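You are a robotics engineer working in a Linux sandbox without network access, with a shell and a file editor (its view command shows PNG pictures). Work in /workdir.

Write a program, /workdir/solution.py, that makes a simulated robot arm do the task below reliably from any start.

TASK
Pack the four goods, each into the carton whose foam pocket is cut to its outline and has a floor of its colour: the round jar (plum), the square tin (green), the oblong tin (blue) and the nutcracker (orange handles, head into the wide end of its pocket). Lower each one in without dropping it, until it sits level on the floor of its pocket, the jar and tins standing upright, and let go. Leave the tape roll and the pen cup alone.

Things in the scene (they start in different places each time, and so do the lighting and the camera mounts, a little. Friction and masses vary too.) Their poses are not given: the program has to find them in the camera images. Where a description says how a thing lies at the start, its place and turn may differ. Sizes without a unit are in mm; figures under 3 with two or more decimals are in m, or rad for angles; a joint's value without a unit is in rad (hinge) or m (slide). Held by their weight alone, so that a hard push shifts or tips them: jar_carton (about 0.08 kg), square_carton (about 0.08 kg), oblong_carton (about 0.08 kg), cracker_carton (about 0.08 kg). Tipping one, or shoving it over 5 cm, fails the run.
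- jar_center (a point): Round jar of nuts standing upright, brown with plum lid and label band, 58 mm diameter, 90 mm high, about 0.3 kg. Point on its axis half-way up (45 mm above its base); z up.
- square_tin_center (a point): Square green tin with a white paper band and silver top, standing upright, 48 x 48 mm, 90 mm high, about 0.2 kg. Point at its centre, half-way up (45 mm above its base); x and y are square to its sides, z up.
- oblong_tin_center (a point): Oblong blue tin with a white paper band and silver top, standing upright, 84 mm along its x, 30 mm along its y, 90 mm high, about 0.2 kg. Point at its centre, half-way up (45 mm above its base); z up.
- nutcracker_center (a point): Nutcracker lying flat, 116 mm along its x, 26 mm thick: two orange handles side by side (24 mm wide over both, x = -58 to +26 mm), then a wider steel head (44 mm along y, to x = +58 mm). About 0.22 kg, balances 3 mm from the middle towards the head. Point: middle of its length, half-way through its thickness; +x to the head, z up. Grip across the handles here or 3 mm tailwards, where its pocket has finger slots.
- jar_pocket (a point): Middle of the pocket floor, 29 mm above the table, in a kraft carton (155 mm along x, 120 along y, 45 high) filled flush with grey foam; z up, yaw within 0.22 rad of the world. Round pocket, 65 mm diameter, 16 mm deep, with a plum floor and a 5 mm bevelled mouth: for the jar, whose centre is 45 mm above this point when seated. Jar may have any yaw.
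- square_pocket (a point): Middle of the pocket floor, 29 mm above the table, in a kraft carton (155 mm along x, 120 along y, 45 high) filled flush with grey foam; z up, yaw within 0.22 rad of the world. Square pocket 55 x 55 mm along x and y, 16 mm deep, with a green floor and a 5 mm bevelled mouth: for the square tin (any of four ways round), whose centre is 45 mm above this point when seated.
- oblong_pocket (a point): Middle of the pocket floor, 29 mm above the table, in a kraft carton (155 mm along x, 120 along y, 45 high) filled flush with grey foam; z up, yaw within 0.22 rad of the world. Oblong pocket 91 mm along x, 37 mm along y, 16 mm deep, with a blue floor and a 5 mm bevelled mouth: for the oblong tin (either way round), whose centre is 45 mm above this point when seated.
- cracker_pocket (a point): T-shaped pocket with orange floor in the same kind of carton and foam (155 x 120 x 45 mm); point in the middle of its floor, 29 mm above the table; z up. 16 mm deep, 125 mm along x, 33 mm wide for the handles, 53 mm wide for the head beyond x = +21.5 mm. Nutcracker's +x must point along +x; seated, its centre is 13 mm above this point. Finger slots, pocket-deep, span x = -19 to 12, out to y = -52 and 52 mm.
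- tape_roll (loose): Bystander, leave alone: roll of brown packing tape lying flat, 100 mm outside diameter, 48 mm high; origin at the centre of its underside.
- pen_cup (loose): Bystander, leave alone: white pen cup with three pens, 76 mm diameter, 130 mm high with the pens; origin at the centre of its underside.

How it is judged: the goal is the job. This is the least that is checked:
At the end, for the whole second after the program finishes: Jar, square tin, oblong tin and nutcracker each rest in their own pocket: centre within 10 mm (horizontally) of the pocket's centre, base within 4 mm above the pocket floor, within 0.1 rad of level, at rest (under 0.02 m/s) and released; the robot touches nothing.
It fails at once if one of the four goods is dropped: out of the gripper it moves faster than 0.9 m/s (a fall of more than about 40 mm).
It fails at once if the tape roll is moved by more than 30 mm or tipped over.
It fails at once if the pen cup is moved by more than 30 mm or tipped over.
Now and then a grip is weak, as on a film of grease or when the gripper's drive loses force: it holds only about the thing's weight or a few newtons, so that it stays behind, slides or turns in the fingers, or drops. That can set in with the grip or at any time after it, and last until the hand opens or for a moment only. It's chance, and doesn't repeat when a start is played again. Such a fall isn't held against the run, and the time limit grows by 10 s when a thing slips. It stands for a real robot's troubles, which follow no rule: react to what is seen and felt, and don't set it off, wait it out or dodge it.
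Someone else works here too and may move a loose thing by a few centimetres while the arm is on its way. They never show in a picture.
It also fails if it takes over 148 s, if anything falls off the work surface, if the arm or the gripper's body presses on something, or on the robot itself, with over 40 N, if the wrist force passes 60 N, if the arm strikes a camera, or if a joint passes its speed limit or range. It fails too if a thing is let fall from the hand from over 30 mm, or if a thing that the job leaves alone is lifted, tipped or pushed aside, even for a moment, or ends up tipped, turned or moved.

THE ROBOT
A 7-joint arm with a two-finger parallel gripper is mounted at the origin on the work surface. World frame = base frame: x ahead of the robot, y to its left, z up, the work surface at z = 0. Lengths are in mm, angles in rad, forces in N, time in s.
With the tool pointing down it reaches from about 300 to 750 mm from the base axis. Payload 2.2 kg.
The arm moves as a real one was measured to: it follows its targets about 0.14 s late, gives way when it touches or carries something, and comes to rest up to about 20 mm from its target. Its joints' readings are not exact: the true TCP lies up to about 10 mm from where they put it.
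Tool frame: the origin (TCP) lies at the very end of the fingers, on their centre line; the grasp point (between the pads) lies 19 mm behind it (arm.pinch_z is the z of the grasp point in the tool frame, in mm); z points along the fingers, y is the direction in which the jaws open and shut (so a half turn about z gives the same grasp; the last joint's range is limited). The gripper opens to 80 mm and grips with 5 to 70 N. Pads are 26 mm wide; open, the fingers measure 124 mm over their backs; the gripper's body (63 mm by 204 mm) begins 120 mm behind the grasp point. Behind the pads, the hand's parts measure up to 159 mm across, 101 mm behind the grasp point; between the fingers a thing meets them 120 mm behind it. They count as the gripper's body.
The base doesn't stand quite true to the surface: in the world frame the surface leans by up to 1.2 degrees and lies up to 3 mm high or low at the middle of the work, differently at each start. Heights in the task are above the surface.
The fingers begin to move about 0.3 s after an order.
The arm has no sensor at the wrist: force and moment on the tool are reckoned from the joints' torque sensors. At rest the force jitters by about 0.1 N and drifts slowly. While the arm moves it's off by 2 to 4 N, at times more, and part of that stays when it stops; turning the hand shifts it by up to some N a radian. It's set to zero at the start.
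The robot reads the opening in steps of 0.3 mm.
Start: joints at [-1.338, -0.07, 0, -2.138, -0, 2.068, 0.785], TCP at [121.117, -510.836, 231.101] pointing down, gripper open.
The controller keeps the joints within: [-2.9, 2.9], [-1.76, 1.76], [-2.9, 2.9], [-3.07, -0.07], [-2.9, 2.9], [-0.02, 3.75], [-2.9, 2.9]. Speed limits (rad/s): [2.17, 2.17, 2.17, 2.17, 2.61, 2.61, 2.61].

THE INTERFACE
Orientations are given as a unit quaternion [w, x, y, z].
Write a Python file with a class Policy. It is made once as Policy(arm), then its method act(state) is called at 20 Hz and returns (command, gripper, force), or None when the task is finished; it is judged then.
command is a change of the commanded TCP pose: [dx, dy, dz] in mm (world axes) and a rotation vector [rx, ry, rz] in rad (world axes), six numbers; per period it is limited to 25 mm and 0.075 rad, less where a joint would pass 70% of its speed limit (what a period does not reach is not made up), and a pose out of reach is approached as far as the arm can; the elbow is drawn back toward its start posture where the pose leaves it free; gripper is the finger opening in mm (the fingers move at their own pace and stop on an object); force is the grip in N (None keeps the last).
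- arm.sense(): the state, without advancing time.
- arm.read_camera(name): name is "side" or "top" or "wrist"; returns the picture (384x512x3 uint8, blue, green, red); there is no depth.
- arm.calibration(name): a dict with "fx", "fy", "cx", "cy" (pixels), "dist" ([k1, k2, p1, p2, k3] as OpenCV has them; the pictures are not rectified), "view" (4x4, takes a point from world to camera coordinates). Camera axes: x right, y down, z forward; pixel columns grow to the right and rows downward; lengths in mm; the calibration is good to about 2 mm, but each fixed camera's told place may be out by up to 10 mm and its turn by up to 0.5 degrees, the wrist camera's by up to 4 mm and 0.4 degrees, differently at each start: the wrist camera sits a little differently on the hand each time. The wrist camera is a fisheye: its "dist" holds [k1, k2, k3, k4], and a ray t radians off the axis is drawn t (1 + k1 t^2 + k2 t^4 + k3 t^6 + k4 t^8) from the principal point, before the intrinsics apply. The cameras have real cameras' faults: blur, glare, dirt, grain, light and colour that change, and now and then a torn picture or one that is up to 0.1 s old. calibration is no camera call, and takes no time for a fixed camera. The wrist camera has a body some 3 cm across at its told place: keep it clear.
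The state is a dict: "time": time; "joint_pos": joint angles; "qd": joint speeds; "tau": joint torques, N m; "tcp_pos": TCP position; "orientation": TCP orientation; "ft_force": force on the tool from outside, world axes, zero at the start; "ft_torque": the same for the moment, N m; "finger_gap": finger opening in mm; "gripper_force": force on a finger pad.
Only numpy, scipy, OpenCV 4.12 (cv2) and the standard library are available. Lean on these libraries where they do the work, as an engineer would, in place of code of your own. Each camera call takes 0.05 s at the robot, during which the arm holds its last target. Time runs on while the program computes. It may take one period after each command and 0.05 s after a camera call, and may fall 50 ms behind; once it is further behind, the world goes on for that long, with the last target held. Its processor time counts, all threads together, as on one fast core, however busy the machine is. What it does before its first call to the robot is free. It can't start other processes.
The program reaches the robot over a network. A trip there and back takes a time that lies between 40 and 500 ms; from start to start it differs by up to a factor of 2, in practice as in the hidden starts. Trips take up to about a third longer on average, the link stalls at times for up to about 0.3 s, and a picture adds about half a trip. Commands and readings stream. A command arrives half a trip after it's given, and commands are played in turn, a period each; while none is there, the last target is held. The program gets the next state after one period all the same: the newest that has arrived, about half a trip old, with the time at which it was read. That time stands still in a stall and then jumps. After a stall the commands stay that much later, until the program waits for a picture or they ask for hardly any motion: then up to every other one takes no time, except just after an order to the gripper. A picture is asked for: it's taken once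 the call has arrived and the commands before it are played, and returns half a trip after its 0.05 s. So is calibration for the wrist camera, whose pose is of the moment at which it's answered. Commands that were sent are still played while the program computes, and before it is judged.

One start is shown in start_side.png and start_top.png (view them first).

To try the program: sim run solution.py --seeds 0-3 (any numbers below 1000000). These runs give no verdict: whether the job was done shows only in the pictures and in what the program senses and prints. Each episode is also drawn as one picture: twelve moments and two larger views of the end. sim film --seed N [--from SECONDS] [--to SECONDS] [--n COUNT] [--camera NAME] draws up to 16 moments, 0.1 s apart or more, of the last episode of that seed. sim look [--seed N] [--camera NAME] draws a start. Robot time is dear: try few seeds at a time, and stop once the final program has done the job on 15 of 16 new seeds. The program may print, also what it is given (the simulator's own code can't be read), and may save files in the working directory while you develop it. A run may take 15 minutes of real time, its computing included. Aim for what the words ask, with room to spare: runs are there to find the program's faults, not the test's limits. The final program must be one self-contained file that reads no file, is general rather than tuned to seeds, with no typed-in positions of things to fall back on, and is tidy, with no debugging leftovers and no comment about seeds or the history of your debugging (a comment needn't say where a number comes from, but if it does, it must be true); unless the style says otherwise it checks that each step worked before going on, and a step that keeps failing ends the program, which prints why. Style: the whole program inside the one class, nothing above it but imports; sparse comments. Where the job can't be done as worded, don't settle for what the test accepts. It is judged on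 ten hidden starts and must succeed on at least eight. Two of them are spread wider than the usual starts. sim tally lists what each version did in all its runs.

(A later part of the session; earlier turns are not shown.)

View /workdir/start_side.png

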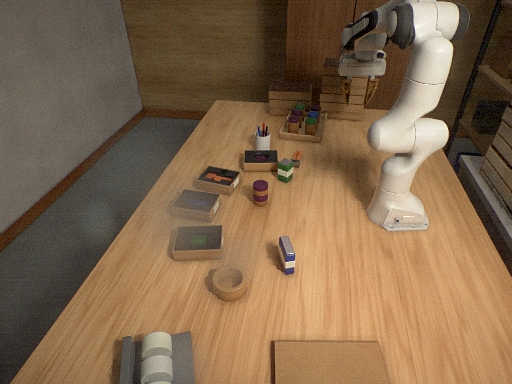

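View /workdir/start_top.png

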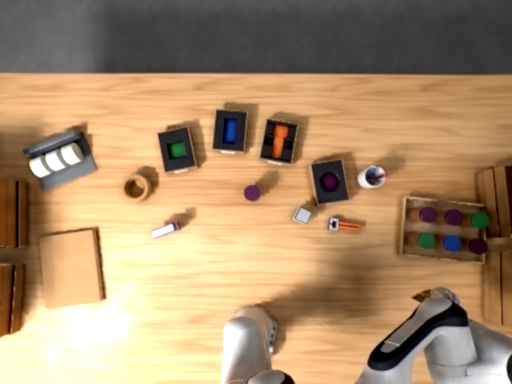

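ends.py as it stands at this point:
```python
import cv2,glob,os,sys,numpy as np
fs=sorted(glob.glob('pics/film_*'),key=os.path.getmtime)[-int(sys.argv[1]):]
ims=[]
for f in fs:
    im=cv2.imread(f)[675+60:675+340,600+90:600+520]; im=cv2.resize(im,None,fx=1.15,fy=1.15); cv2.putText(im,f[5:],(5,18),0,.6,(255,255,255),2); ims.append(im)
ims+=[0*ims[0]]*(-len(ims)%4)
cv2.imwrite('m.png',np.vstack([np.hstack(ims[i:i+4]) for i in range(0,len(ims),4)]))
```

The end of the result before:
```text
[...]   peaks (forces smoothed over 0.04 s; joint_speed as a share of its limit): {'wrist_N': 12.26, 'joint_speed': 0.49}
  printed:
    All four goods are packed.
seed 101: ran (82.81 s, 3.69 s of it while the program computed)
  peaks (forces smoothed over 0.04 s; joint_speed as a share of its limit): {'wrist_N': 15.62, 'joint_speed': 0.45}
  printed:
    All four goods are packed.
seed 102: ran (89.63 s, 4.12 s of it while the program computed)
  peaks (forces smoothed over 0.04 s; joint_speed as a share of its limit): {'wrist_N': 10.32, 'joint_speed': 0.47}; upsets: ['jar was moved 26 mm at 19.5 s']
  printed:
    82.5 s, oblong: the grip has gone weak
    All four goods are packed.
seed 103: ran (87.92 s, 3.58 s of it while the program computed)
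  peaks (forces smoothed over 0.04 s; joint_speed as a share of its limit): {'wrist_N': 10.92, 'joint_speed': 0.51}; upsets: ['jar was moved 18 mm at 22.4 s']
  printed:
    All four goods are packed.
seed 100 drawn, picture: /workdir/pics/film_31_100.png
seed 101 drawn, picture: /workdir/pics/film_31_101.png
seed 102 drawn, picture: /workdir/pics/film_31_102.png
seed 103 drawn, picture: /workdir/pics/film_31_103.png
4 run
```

```bash
cd /workdir && python3 ends.py 4; sim film --seed 102 --from 80 --to 90 --n 12 --camera side
```

View /workdir/m.png

View /workdir/pics/film_31_102.png

```text
picture: /workdir/pics/part_3_102.png
```

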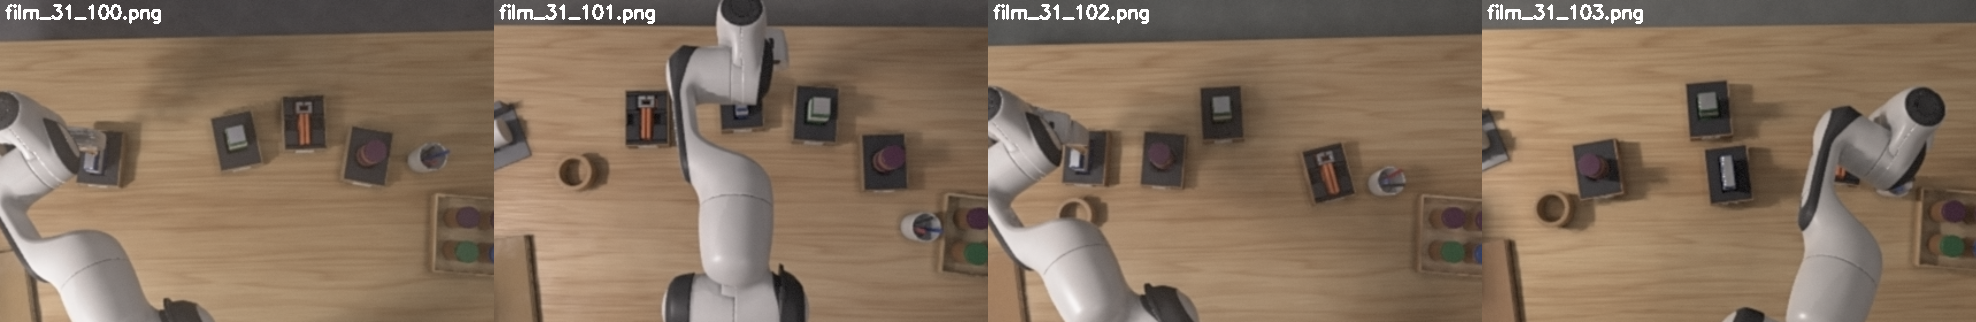

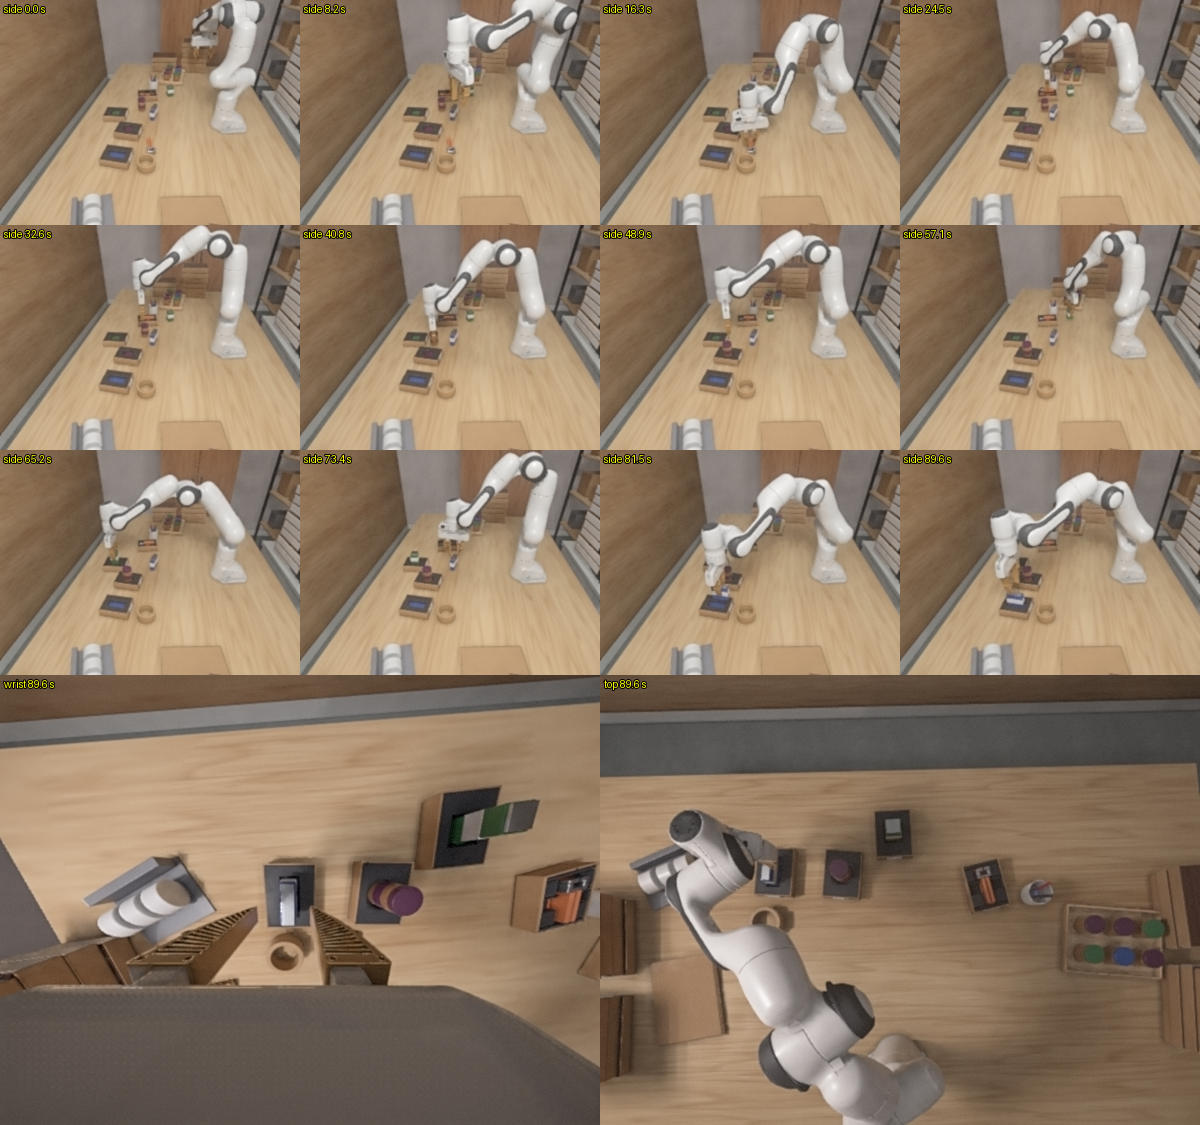

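View /workdir/pics/part_3_102.png

```bash
cd /workdir && sim run solution.py --seeds 104-107 | grep -v drawn; sim tally | tail -3; python3 ends.py 4
```

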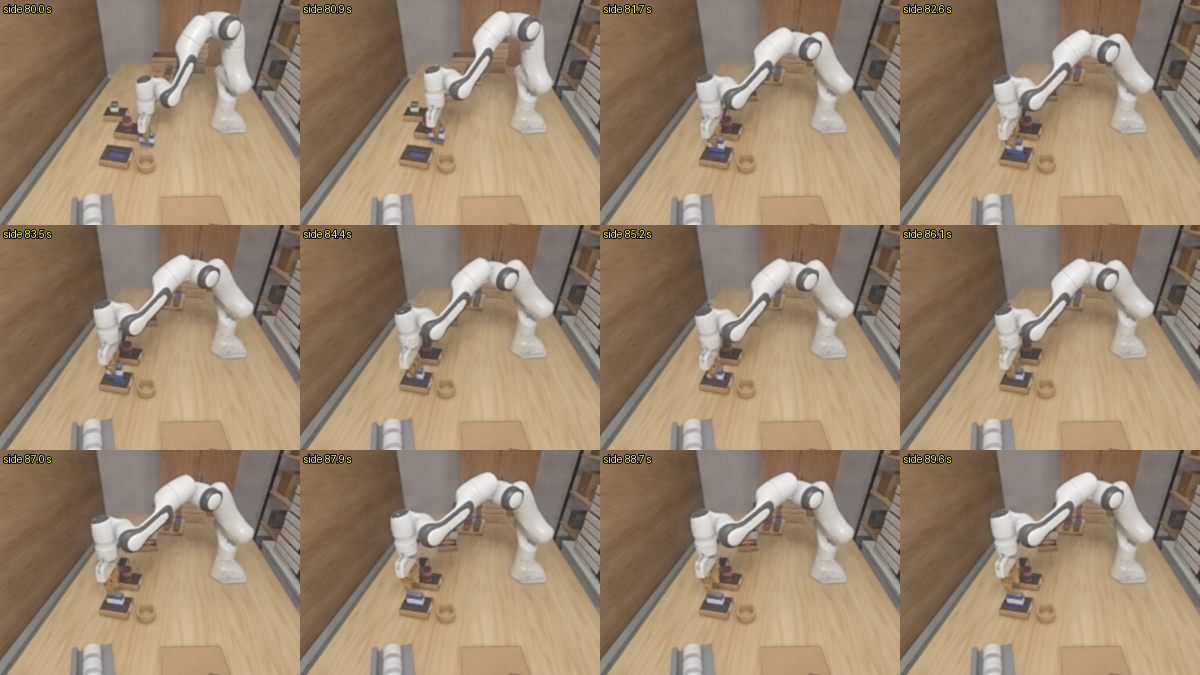

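```text
seed 104: ran (95.14 s, 3.69 s of it while the program computed)
  peaks (forces smoothed over 0.04 s; joint_speed as a share of its limit): {'wrist_N': 9.18, 'joint_speed': 0.47}
  printed:
    55.0 s, square: the fingers close to 48 mm with 12 N
    All four goods are packed.
seed 105: ran (102.02 s, 3.94 s of it while the program computed)
  peaks (forces smoothed over 0.04 s; joint_speed as a share of its limit): {'wrist_N': 14.75, 'joint_speed': 0.4}; upsets: ['jar was moved 29 mm at 12.0 s']
  printed:
    79.7 s, oblong: the grip has gone weak
    All four goods are packed.
seed 106: ran (85.11 s, 3.2 s of it while the program computed)
  peaks (forces smoothed over 0.04 s; joint_speed as a share of its limit): {'wrist_N': 15.09, 'joint_speed': 0.51}
  printed:
    All four goods are packed.
seed 107: ran (87.03 s, 3.79 s of it while the program computed)
  peaks (forces smoothed over 0.04 s; joint_speed as a share of its limit): {'wrist_N': 8.15, 'joint_speed': 0.44}
  printed:
    All four goods are packed.
4 run
version 15, inj_13.py: 1 runs, on seeds 13; peak wrist force 13 N, highest fall 18 mm, largest shift of a thing to be left alone 0 mm
version 16, inj_12.py: 1 runs, on seeds 12; peak wrist force 16 N, highest fall 16 mm, largest shift of a thing to be left alone 0 mm
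version 17, solution.py as it stands: 8 runs, on seeds 100-107; peak wrist force 16 N, highest fall 0 mm, largest shift of a thing to be left alone 0 mm
```

View /workdir/m.png

```bash
cd /workdir && sim run solution.py --seeds 108-111 | grep -v drawn; sim tally | tail -1
```

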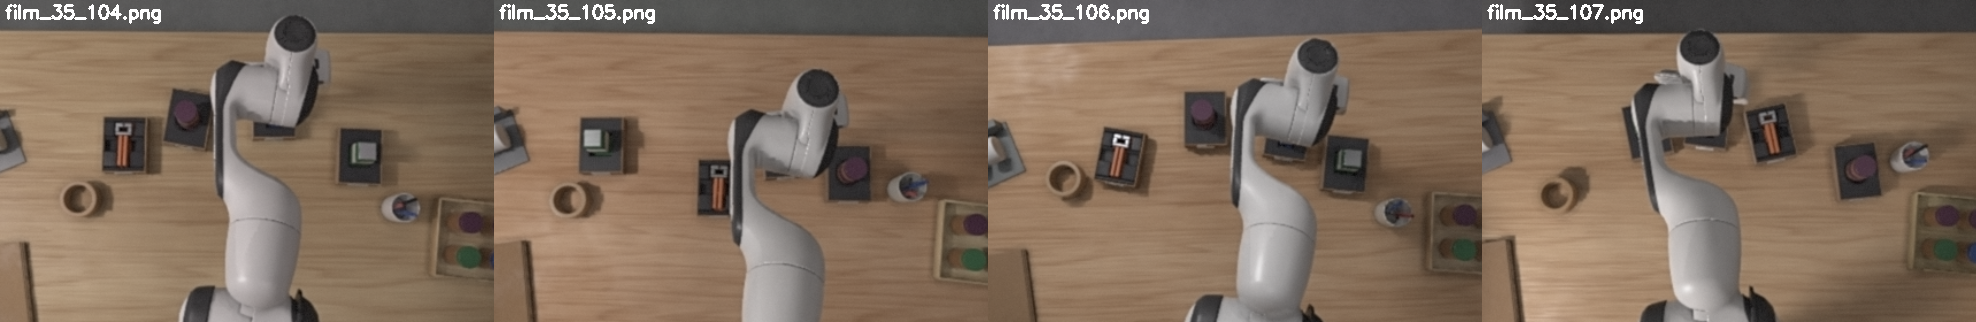

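```text
seed 108: ran (101.11 s, 3.67 s of it while the program computed)
  peaks (forces smoothed over 0.04 s; joint_speed as a share of its limit): {'wrist_N': 11.91, 'joint_speed': 0.41}; upsets: ['jar was moved 27 mm at 11.2 s']
  printed:
    38.9 s, square: the grip has gone weak
    All four goods are packed.
seed 109: ran (86.51 s, 3.32 s of it while the program computed)
  peaks (forces smoothed over 0.04 s; joint_speed as a share of its limit): {'wrist_N': 14.62, 'joint_speed': 0.52}
  printed:
    All four goods are packed.
seed 110: ran (91.22 s, 3.61 s of it while the program computed)
  peaks (forces smoothed over 0.04 s; joint_speed as a share of its limit): {'wrist_N': 12.86, 'joint_speed': 0.5}
  printed:
    All four goods are packed.
seed 111: ran (88.16 s, 3.62 s of it while the program computed)
  peaks (forces smoothed over 0.04 s; joint_speed as a share of its limit): {'wrist_N': 8.05, 'joint_speed': 0.5}
  printed:
    All four goods are packed.
4 run
version 17, solution.py as it stands: 12 runs, on seeds 100-111; peak wrist force 16 N, highest fall 0 mm, largest shift of a thing to be left alone 0 mm
```

```bash
cd /workdir && sim run solution.py --seeds 112-115 | grep -v drawn; sim tally | tail -1
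cat > ends2.py <<'E'
import cv2,glob,sys,numpy as np
def sheet(seeds,out):
    ims=[]
    for s in seeds:
        f=glob.glob('pics/film_*_%d.png'%s)[-1]; I=cv2.imread(f)
        w=cv2.resize(I[675+40:675+320,85:515],None,fx=1.15,fy=1.15); t=cv2.resize(I[675+60:675+340,690:1120],None,fx=1.15,fy=1.15)
        cv2.putText(w,str(s),(5,18),0,.6,(255,255,255),2); ims.append(np.hstack([w,t]))
    cv2.imwrite(out,np.vstack([np.hstack(ims[i:i+2]) for i in range(0,len(ims),2)]))
sheet(range(100,108),'e1.png'); sheet(range(108,116),'e2.png')
E
python3 ends2.py
```

View /workdir/e1.png

View /workdir/e2.png

```text
seed 112: ran (93.03 s, 3.68 s of it while the program computed)
  peaks (forces smoothed over 0.04 s; joint_speed as a share of its limit): {'wrist_N': 7.69, 'joint_speed': 0.53}
  printed:
    All four goods are packed.
seed 113: ran (90.68 s, 4.41 s of it while the program computed)
  peaks (forces smoothed over 0.04 s; joint_speed as a share of its limit): {'wrist_N': 8.31, 'joint_speed': 0.5}
  printed:
    All four goods are packed.
seed 114: ran (105.0 s, 4.33 s of it while the program computed)
  peaks (forces smoothed over 0.04 s; joint_speed as a share of its limit): {'wrist_N': 11.03, 'joint_speed': 0.57}
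  printed:
    35.8 s, cracker: put down for a better grip
    All four goods are packed.
seed 115: ran (73.48 s, 3.55 s of it while the program computed)
  peaks (forces smoothed over 0.04 s; joint_speed as a share of its limit): {'wrist_N': 6.42, 'joint_speed': 0.57}
  printed:
    64.1 s, cracker: no room for the fingers
    65.9 s, cracker: no room for the fingers
    67.6 s, cracker: no room for the fingers
    69.4 s, cracker: no room for the fingers
    71.0 s, cracker: no room for the fingers
    Stopped: the cracker keeps failing.
4 run
version 17, solution.py as it stands: 16 runs, on seeds 100-115; peak wrist force 16 N, highest fall 0 mm, largest shift of a thing to be left alone 0 mm
```

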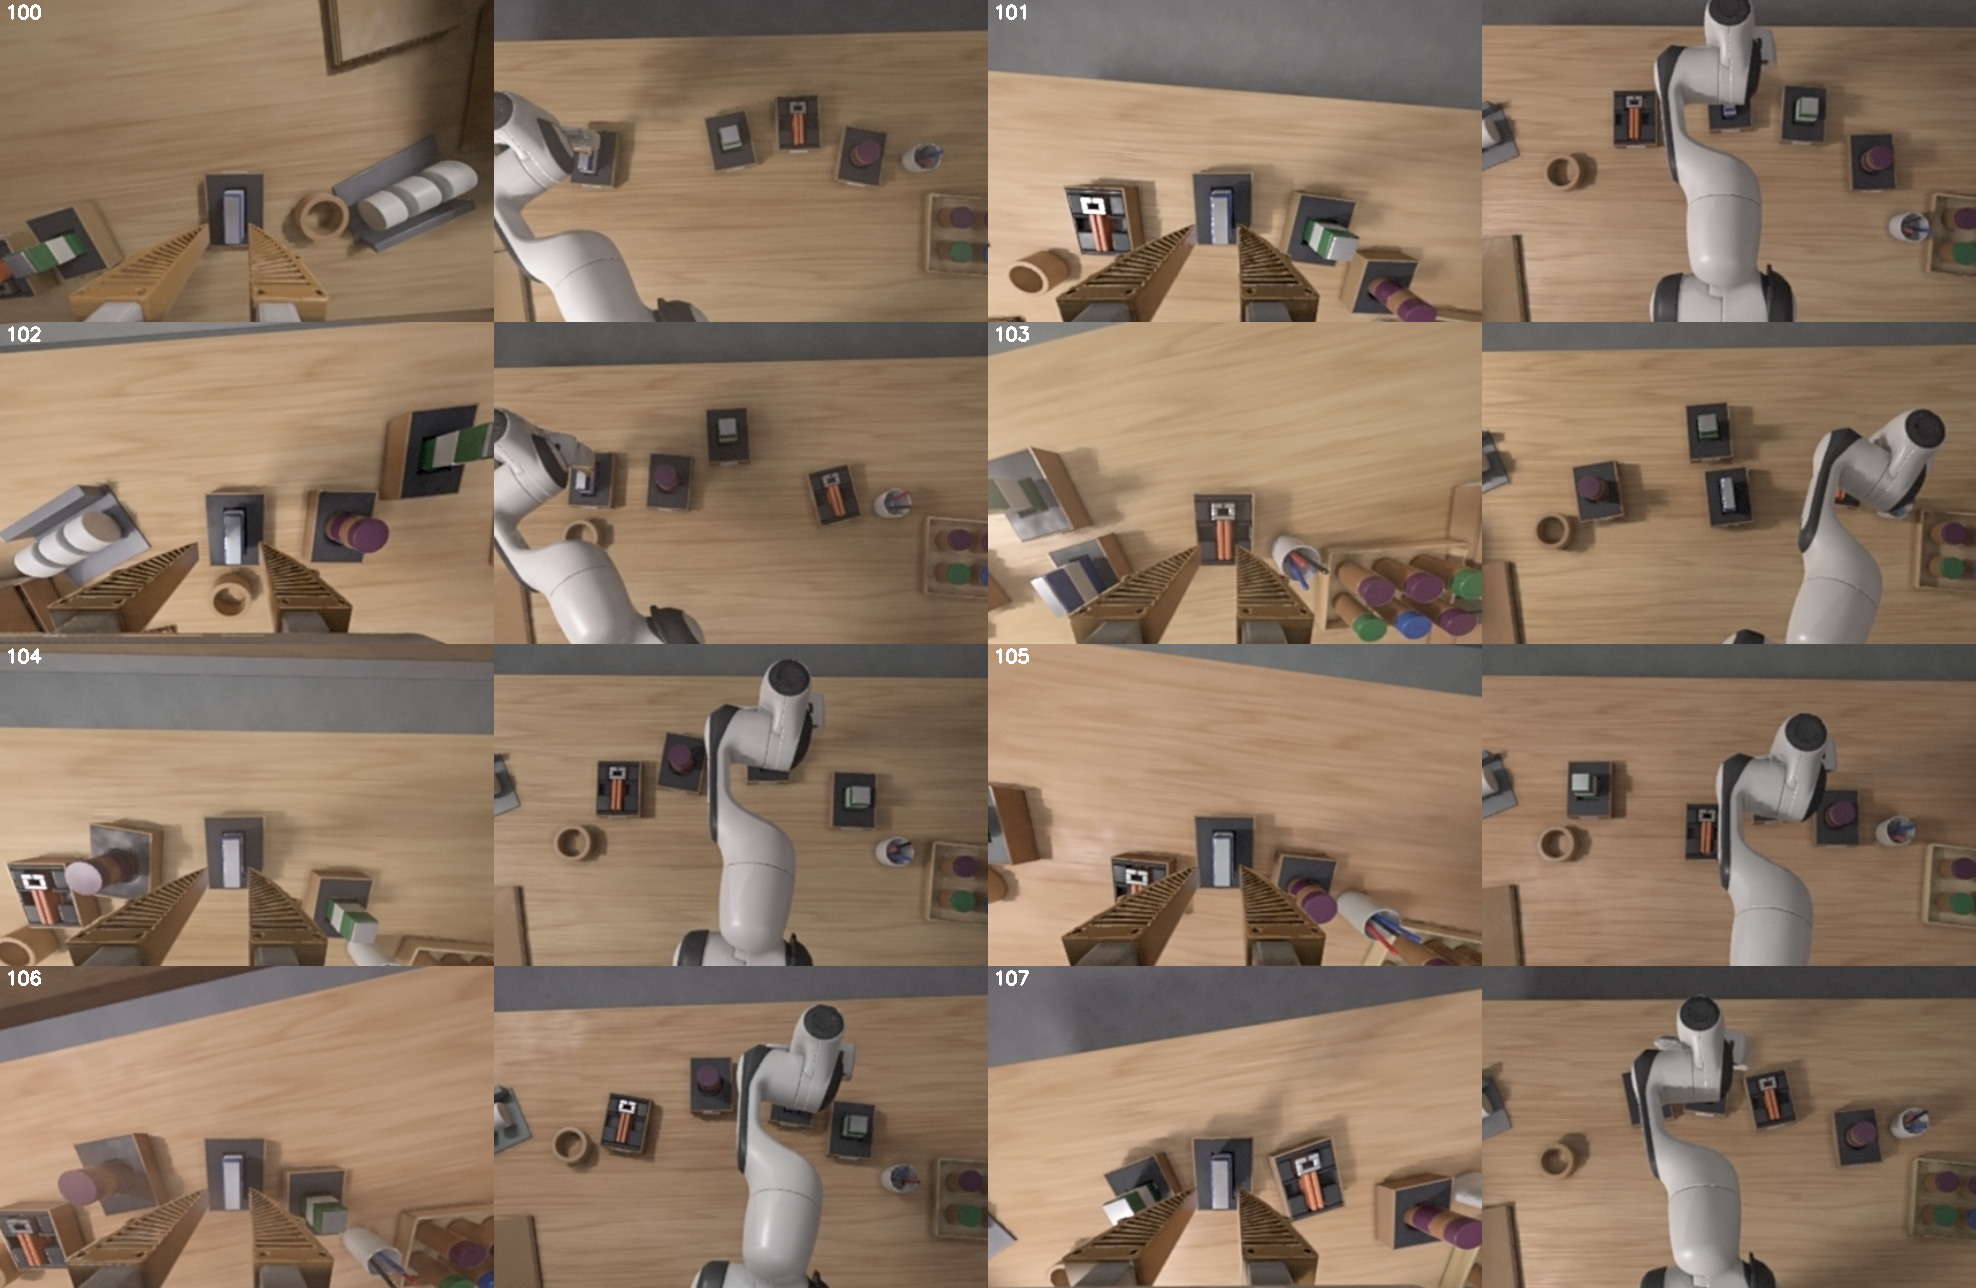

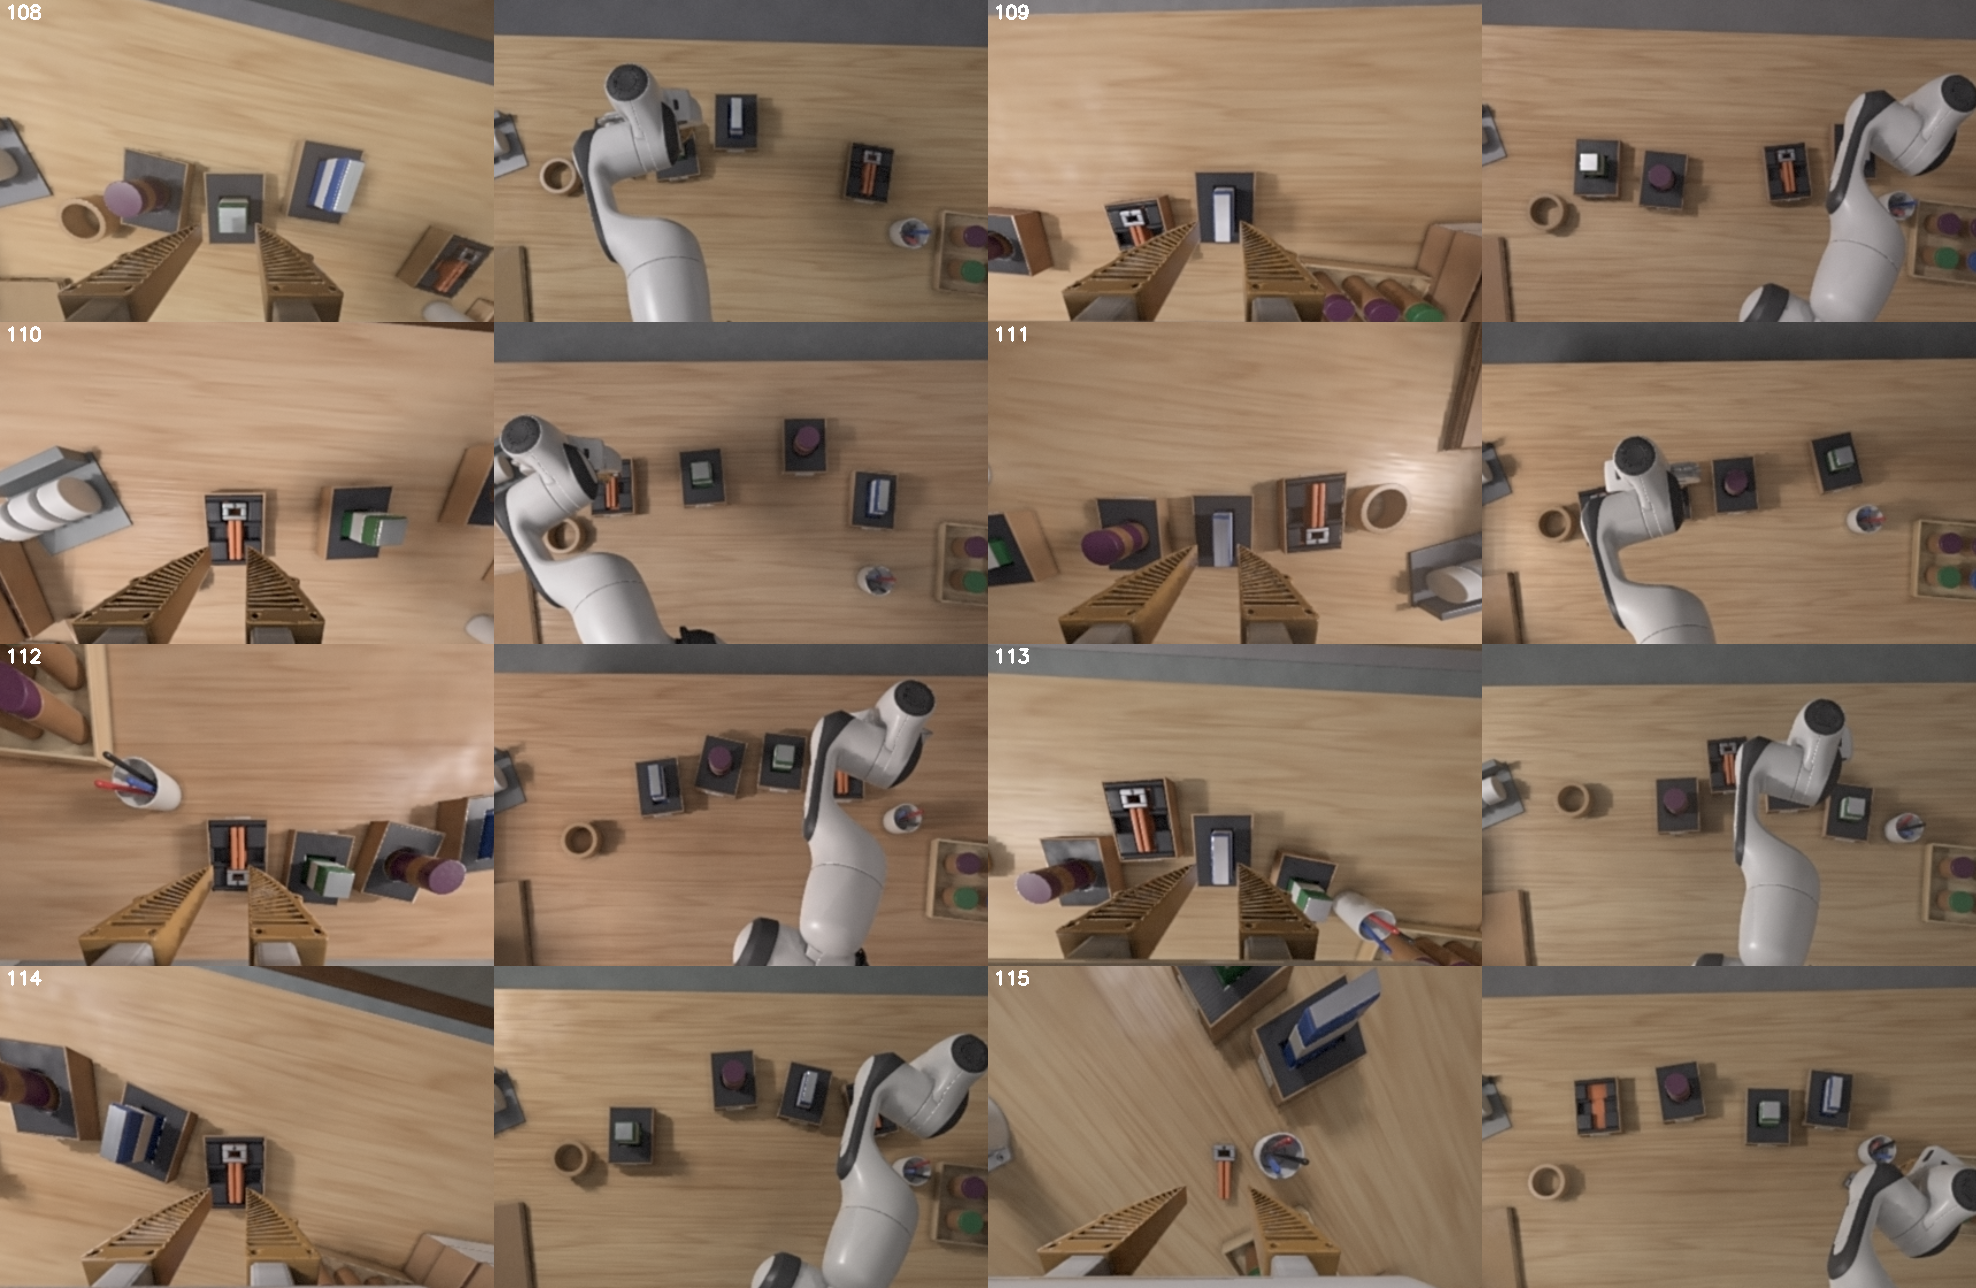

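```bash
cd /workdir && time (for s in $(seq 200 247); do sim look --seed $s --camera top; done) | tail -2; ls pics | tail -5
```

```text
picture: /workdir/pics/look_107.png
picture: /workdir/pics/look_108.png
look_99.png
part_0_10.png
part_1_11.png
part_2_12.png
part_3_102.png

real	2m49.728s
user	0m2.059s
sys	0m0.549s
```

```bash
cd /workdir && python3 - <<'E'
import cv2,numpy as np
ims=[]
for i in range(61,109):
    I=cv2.imread('pics/look_%d.png'%i); h,w=I.shape[:2]
    c=I[int(h*.22):int(h*.68),int(w*.45):int(w*.9)]; c=cv2.resize(c,(240,184)); cv2.putText(c,str(i+139),(3,14),0,.5,(255,255,255),1); ims.append(c)
cv2.imwrite('m.png',np.vstack([np.hstack(ims[i:i+8]) for i in range(0,48,8)]))
E
```

View /workdir/m.png

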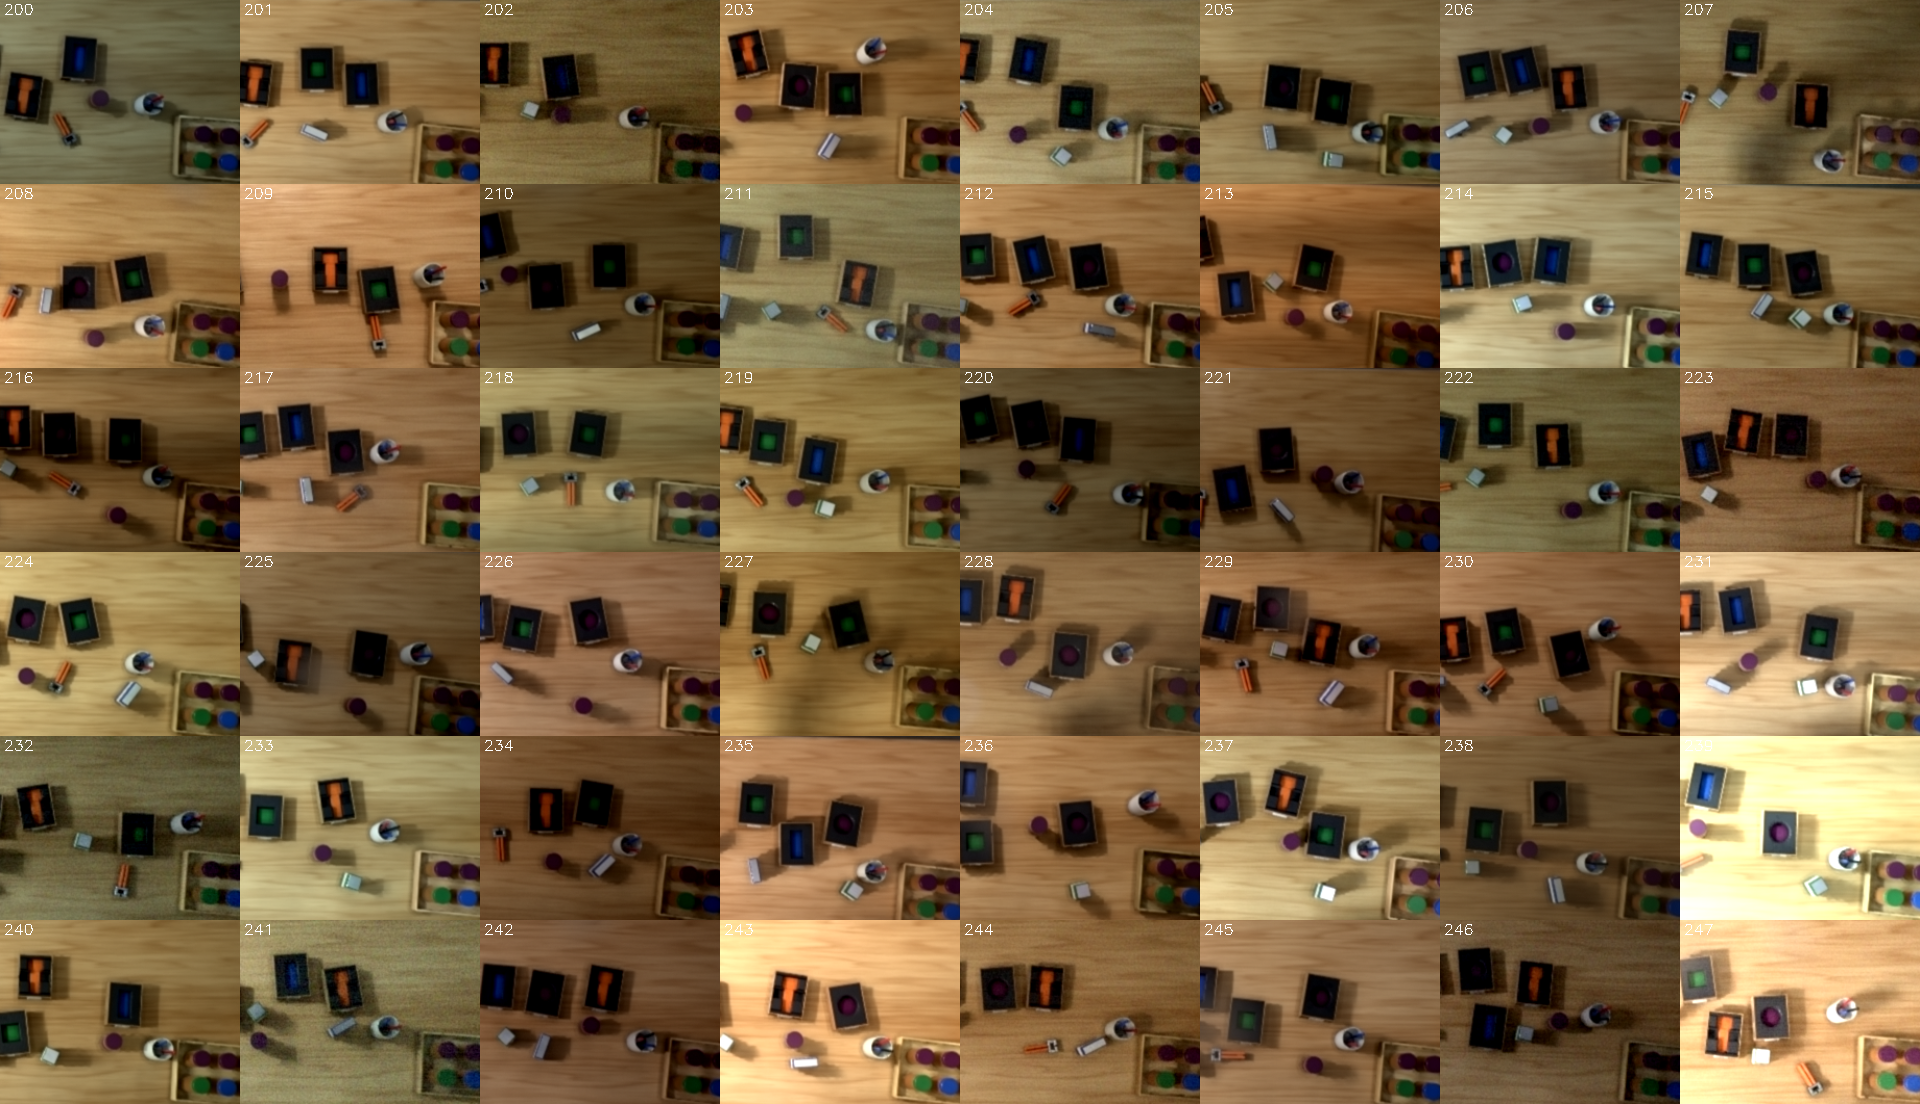

